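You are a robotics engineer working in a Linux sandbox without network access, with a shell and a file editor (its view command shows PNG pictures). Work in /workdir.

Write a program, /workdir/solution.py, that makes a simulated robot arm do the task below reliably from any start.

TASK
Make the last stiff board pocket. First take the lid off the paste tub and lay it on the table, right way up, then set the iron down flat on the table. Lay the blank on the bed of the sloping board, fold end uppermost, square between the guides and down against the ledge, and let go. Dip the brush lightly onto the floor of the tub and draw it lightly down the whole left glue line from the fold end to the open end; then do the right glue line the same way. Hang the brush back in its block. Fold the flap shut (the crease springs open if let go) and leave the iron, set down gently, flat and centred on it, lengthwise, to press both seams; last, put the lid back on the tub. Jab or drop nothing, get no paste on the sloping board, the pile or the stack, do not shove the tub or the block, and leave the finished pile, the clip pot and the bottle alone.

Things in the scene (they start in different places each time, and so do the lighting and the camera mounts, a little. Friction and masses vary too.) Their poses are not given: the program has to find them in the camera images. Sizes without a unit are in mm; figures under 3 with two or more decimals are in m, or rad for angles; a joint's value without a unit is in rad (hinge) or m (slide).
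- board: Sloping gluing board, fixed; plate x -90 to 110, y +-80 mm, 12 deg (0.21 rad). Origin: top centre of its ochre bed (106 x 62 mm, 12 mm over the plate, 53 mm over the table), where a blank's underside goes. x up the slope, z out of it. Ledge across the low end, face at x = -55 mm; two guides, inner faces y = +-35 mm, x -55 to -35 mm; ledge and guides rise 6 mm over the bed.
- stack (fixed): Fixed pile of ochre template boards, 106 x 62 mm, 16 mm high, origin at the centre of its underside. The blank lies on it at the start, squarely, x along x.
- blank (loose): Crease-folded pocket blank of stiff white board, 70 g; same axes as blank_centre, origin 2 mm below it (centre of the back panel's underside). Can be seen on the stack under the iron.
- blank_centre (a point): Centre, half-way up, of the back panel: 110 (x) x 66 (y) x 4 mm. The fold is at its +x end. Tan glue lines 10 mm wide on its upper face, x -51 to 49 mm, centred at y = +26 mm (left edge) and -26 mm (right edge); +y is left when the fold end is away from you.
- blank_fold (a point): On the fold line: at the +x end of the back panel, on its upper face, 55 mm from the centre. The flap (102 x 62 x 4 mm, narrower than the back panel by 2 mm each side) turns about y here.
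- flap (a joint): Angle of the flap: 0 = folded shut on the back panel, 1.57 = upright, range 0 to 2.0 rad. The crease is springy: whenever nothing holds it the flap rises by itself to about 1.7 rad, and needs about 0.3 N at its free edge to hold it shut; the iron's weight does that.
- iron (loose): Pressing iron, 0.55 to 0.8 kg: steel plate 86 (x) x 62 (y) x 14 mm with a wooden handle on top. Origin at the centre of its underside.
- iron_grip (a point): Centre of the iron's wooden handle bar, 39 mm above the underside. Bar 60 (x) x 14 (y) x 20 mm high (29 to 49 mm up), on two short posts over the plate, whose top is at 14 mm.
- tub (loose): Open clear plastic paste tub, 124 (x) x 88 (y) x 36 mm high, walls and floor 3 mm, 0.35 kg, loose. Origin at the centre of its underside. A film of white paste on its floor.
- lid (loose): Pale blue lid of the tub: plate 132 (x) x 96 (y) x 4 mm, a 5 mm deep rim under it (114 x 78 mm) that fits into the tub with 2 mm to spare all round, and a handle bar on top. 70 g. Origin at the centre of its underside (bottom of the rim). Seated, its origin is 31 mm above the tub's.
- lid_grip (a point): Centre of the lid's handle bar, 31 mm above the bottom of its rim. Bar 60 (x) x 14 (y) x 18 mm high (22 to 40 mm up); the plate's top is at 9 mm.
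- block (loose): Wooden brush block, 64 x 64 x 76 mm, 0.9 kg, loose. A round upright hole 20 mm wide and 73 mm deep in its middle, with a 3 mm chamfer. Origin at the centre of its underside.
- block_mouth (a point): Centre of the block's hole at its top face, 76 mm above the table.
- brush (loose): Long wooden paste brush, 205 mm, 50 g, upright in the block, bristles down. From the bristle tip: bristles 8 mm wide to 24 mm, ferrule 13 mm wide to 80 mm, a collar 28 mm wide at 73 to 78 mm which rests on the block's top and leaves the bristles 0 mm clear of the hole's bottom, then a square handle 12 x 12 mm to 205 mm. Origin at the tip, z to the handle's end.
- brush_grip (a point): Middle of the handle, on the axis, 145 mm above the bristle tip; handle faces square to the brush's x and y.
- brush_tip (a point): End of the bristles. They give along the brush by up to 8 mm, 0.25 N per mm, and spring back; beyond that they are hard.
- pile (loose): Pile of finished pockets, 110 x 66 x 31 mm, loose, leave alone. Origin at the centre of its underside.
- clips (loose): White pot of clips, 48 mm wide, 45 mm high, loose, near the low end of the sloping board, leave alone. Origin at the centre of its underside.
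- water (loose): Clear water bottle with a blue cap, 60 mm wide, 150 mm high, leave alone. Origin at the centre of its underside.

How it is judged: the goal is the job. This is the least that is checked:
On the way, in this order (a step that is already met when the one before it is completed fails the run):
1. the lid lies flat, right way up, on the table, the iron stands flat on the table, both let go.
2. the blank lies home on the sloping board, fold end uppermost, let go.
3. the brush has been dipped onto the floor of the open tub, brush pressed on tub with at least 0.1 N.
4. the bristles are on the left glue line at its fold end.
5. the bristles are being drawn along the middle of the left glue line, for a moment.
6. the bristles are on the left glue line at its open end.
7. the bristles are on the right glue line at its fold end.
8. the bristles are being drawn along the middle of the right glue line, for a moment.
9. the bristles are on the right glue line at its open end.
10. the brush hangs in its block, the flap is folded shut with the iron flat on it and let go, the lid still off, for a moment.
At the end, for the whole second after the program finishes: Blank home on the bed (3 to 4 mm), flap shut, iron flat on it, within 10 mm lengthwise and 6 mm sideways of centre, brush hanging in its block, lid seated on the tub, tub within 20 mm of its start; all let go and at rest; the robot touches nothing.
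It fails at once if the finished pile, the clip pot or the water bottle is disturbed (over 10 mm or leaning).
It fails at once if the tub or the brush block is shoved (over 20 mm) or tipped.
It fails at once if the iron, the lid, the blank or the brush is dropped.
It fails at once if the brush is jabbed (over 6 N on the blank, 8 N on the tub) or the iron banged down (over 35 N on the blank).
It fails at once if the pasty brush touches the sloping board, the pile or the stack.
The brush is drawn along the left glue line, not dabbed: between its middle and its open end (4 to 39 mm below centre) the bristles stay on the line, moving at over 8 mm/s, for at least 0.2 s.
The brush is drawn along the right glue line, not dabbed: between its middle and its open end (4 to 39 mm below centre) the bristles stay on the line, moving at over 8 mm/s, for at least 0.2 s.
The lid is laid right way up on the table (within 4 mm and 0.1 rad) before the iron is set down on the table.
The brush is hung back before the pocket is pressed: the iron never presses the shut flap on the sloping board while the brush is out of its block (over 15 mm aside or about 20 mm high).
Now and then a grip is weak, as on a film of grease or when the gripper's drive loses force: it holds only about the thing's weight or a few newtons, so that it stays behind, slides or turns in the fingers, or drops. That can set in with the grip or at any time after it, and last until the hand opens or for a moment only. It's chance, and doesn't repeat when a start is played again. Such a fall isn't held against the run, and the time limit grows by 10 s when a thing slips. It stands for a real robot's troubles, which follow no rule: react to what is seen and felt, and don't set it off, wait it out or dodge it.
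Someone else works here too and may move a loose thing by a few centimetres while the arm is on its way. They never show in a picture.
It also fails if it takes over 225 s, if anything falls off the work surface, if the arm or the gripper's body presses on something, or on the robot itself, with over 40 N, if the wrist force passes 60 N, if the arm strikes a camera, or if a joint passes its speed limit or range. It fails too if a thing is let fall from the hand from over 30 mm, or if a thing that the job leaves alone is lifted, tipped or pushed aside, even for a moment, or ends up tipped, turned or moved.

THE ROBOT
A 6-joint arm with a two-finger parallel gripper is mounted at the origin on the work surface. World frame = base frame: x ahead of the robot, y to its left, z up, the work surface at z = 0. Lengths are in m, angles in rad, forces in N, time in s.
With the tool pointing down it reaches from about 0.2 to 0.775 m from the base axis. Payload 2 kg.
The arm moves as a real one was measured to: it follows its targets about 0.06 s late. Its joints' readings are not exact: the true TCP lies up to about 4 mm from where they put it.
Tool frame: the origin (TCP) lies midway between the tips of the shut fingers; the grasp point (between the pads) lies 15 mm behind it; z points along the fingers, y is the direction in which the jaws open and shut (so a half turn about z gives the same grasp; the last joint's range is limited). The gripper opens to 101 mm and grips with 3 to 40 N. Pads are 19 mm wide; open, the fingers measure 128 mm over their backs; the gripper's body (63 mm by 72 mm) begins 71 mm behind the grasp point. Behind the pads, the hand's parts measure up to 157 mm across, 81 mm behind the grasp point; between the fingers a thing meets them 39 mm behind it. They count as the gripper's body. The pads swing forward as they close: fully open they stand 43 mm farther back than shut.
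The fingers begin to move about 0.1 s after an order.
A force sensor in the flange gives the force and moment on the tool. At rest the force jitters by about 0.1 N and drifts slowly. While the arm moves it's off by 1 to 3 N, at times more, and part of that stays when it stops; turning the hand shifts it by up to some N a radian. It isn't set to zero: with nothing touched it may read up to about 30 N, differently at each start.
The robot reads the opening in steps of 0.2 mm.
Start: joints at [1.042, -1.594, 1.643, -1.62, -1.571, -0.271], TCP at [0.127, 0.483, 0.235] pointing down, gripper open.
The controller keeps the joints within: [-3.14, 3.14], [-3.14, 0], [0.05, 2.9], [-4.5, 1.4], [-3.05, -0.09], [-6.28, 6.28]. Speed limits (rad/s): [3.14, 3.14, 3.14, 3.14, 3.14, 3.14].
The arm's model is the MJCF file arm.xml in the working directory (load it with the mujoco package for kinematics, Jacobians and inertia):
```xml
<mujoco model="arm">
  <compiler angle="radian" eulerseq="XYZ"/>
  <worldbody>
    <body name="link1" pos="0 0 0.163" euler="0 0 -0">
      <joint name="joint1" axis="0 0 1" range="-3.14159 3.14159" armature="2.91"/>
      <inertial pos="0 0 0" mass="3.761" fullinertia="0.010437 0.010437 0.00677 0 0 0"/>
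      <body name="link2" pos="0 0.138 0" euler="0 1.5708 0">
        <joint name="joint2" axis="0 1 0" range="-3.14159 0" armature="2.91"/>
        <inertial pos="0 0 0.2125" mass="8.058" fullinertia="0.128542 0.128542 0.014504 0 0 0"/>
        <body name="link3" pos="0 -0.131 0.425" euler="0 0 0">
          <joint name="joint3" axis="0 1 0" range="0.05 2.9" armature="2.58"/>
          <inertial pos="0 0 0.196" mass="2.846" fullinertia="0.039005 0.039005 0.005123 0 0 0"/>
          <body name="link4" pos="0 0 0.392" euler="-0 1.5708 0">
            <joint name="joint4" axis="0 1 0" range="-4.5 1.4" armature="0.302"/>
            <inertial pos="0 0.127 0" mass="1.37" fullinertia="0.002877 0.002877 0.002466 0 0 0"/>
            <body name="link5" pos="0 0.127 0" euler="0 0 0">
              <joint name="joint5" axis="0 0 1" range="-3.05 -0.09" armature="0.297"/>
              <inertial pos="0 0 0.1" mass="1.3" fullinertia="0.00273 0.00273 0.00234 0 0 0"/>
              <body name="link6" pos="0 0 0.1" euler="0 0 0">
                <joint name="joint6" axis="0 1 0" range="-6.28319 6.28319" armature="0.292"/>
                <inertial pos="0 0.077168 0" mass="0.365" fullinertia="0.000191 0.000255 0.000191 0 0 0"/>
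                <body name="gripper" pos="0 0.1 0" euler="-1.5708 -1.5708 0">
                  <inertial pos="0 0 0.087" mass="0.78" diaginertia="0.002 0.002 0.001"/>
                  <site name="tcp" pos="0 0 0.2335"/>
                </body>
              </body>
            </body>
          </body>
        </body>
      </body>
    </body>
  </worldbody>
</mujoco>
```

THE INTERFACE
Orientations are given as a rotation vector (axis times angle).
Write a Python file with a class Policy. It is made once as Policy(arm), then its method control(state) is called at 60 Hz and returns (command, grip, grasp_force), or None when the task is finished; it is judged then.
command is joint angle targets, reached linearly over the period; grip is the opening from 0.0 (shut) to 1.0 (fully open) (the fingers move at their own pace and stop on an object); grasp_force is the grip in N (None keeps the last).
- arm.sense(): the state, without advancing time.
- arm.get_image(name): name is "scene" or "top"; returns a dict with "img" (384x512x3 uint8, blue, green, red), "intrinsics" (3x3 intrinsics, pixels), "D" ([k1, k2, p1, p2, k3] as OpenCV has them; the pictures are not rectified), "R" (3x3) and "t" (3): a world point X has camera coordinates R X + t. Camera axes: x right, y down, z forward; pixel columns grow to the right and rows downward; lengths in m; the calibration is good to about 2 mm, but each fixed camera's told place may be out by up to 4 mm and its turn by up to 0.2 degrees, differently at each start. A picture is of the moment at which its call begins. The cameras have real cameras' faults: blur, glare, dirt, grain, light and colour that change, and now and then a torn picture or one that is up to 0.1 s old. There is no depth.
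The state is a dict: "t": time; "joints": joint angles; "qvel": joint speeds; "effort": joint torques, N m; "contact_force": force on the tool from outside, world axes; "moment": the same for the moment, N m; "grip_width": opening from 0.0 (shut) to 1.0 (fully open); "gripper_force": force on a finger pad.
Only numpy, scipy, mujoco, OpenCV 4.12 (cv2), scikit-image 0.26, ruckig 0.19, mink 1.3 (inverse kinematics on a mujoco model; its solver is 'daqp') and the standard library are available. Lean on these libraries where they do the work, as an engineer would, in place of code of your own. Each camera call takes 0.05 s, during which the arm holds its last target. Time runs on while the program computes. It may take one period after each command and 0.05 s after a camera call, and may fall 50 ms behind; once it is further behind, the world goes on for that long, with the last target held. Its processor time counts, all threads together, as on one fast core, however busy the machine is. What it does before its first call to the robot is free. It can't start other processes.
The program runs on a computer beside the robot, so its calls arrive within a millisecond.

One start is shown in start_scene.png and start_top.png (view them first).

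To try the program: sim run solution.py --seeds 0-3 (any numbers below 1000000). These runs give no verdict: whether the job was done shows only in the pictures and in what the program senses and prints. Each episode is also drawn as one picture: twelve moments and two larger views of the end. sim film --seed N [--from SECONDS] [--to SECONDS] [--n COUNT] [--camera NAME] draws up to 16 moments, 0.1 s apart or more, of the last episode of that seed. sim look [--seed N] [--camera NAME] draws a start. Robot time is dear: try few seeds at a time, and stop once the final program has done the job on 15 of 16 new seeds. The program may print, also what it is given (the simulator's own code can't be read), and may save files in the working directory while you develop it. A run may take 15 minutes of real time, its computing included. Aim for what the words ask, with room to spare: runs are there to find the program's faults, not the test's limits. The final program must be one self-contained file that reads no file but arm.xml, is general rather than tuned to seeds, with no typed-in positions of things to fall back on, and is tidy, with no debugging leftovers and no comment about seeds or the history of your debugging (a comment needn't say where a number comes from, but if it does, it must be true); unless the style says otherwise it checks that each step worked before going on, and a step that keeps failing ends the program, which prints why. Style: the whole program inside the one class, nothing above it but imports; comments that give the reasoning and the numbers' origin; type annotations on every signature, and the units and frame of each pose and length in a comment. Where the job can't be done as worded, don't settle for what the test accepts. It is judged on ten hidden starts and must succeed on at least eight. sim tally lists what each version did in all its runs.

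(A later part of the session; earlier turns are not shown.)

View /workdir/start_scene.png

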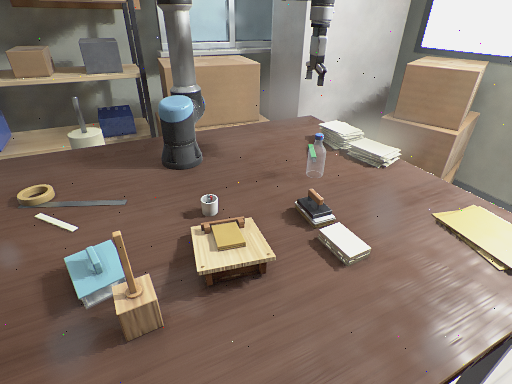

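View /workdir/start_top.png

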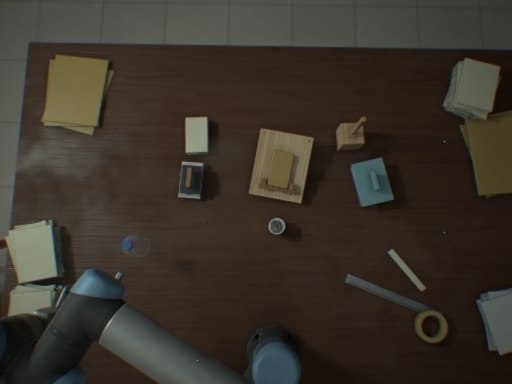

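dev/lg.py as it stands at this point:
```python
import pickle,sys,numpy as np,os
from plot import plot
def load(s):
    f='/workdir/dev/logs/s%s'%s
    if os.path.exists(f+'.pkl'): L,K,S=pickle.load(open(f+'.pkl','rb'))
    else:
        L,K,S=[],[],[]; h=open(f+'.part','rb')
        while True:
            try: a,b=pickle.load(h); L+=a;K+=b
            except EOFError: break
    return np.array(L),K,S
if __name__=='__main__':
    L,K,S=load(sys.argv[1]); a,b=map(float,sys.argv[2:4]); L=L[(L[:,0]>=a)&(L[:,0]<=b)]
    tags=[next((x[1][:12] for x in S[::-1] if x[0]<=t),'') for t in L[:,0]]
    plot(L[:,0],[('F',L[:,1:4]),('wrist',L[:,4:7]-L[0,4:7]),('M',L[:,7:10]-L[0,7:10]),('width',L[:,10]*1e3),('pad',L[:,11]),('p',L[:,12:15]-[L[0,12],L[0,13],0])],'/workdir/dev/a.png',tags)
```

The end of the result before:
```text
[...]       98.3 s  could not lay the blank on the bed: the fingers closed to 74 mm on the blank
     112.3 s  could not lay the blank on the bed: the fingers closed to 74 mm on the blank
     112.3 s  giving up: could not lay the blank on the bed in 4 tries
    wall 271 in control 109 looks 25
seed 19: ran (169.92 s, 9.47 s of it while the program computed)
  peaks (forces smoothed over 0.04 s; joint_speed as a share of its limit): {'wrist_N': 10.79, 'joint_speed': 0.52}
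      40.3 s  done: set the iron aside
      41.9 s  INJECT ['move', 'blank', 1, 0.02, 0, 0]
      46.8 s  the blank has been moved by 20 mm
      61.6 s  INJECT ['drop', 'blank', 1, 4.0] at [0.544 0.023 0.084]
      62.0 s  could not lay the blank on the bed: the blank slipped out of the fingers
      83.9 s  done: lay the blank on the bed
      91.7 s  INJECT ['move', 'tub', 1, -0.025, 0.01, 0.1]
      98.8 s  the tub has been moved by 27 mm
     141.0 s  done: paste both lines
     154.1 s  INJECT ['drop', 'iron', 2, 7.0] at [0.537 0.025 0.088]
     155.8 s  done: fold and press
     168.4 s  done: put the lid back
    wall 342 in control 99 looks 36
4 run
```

```bash
cd /workdir/dev; cat > sd.sh <<'E'
awk -v s="seed $1:" 'index($0,s)==1{f=1;print;next} /^seed/{f=0} f' $2
E
bash sd.sh 16 r3.txt | sed -n 22,60p;  bash sd.sh 18 r3.txt | sed -n 10,42p; bash sd.sh 17 r3.txt | sed -n 7,18p; python3 ov.py 16 60:blank:x 71:blank 80:blank; cp b.png c1.png; python3 ov.py 17 131:iron:x 24:lid 26:lid;  cp b.png c2.png; python3 ov.py 18 37:iron:x 43:iron 56:iron 58:iron 62:stack:x 65:blank; python3 -c "
import cv2,numpy as np
cv2.imwrite('b.png',np.vstack([cv2.imread(f) for f in ('c1.png','c2.png','b.png')]))"; python3 lg.py 18 33 58
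```

View /workdir/dev/b.png

View /workdir/dev/a.png

```text
      44.7 s  done: set the iron aside
      48.2 s      . search2 panel [-0.4 -0.9  0. ] [0.  0.  1.8] 0.75
      48.2 s      . locate_blank blank [ 1.2 -0.3  0. ] [0.  0.  0.3] 0.74 flap 1.86
      50.9 s      . search1 blank [-2.2  0.   0. ] [0.  0.  0.5] 0.79
      53.5 s      . shift blank [0.  0.7 0. ] [0. 0. 0.]
      57.1 s  INJECT ['drop', 'blank', 1, 2.4] at [ 0.486 -0.19   0.108]
      57.5 s  could not lay the blank on the bed: the blank slipped out of the fingers
      60.7 s      . search2 blank [-3.4 -0.1  0. ] [ 0.   0.  -3.6] 0.51
      60.7 s      . search2 blank [0.1 1.9 0. ] [0.  0.  0.7] 0.40
      66.3 s      . search1 blank [2.3 1.7 0. ] [ 0.   0.  -3.6] 0.41
      68.4 s      . search2 blank [ 0.  -0.1  0. ] [0. 0. 0.] 0.53
      75.0 s  could not lay the blank on the bed: the fingers closed to 62 mm on the blank
      78.0 s      . search2 blank [-0.1 -0.1  0. ] [0.  0.  0.1] 0.52
      78.0 s      . search2 blank [ 0.1  1.9 -0. ] [0.  0.  0.9] 0.40
      84.8 s      . search1 blank [2.3 1.9 0. ] [ 0.   0.  -3.6] 0.41
      87.0 s      . search2 blank [0.  0.3 0. ] [0.  0.  0.5] 0.53
      93.5 s  could not lay the blank on the bed: the fingers closed to 62 mm on the blank
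      96.6 s      . search2 blank [-0.2  0.3  0. ] [0.  0.  1.3] 0.53
      96.6 s      . search2 blank [ 0.2  2.1 -0. ] [0. 0. 1.] 0.40
     104.2 s      . search1 blank [ 2.8 38.5  0. ] [  0.    0.  -13.9] 0.49
     106.3 s      . search2 blank [0.3 0.1 0. ] [ 0.   0.  -0.8] 0.53
     112.9 s  could not lay the blank on the bed: the fingers closed to 61 mm on the blank
     112.9 s  giving up: could not lay the blank on the bed in 4 tries
    wall 268 in control 109 looks 28
      26.1 s  done: lay the lid aside
      28.9 s      . search1 iron [ 0.3 -0.2  0. ] [0.  0.  0.1] 0.70
      31.3 s      . shift iron [ 0.  -0.6  0. ] [0. 0. 0.]
      34.5 s  INJECT ['drop', 'iron', 1, 2.0] at [0.509 0.274 0.12 ]
      34.9 s  could not set the iron aside: the iron slipped out of the fingers
      37.5 s      . search2 iron [-17.2   0.6   0. ] [0.  0.  9.3] 0.47
      37.5 s      . search2 iron [ 11.6 -44.4  -0. ] [-0.   0.  23.1] 0.35
      43.0 s      . search1 iron [ 4.8  2.5 -0. ] [-0.   0.   2.9] 0.68
      45.0 s      . shift iron [ 0.  -4.1 -0. ] [-0.  0.  0.]
      53.4 s      . lower iron -2.8 load 6.98 slips 0
      54.6 s      . verify iron [11.4 -0.4  0. ] [ 0.   0.  -1.8] 0.67 flap 1.80
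      56.7 s      . search2 iron [11.2  0.1  0. ] [ 0.   0.  -1.3] 0.62
      56.7 s  could not set the iron aside: the iron does not lie where it was put
      58.9 s      . search2 iron [ 32.8 -45.   -0. ] [ 0.   0.  -5.4] 0.35
      58.9 s      . search2 iron [ -0.7 -21.5   1.4] [-1.6 -0.  -9.2] 0.29
      58.9 s  done: set the iron aside
      61.9 s      . search2 panel [0.1 9.3 0. ] [0.  0.  7.4] 0.71
      61.9 s      . locate_blank blank [-0.5 -0.3  0. ] [ 0.   0.  -0.8] 0.70 flap 1.89
      64.8 s      . search1 blank [-0.9  1.1  0. ] [0.  0.  0.4] 0.78
      67.5 s      . shift blank [0.  0.4 0. ] [ 0.  0. -0.]
      68.7 s  could not lay the blank on the bed: the fingers closed to 73 mm on the blank
      72.0 s      . search2 blank [-0.2  0.1  0. ] [0.  0.  0.3] 0.70
      72.0 s      . search2 blank [ 12.1 -17.7  -2.9] [ 0.   0.  -0.7] 0.47
      79.7 s      . search1 blank [-0.7  0.9  0. ] [0.  0.  0.4] 0.78
      82.3 s      . shift blank [0.  0.1 0. ] [ 0.  0. -0.]
      83.5 s  could not lay the blank on the bed: the fingers closed to 74 mm on the blank
      86.9 s      . search2 blank [0.1 0.2 0. ] [0.  0.  0.1] 0.70
      86.9 s      . search2 blank [-1.8  2.2 -0. ] [ 0.   0.  -0.5] 0.43
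      94.5 s      . search1 blank [-0.7  0.7  0. ] [0.  0.  0.3] 0.78
      97.2 s      . shift blank [0.  0.1 0. ] [ 0.  0. -0.]
      98.3 s  could not lay the blank on the bed: the fingers closed to 74 mm on the blank
     101.7 s      . search2 blank [0.1 0.  0. ] [0.  0.  0.1] 0.69
     101.7 s      . search2 blank [ 12.1 -17.8  -2.9] [ 0.   0.  -0.6] 0.46
      18.2 s      . shift lid [ 0.  -0.1  0. ] [0. 0. 0.]
      21.4 s  INJECT ['drop', 'lid', 1, 2.0] at [ 0.438 -0.247  0.061]
      21.9 s  could not lay the lid aside: the lid slipped out of the fingers
      24.3 s      . search2 lid [-0.1  2.   0. ] [ 0.   0.  -1.8] 0.40
      24.3 s      . search2 lid [-0.1  2.   0. ] [ 0.   0.  -1.8] 0.40
      24.3 s  done: lay the lid aside
      24.3 s  INJECT ['move', 'iron', 1, 0.015, 0.02, 0.1]
      31.7 s      . search1 iron [ -3.  -32.7   0. ] [ 0.   0.  -4.3] 0.64
      33.8 s      . search2 iron [-16.9 -18.3  -0. ] [ 0.   0.  -5.8] 0.74
      33.8 s  the iron has been moved by 25 mm
      33.8 s      . shift iron [-16.9 -18.3  -0. ] [ 0.   0.  -5.8]
      36.1 s      . search1 iron [ 0.2 -0.7  0. ] [0.  0.  1.3] 0.72
```

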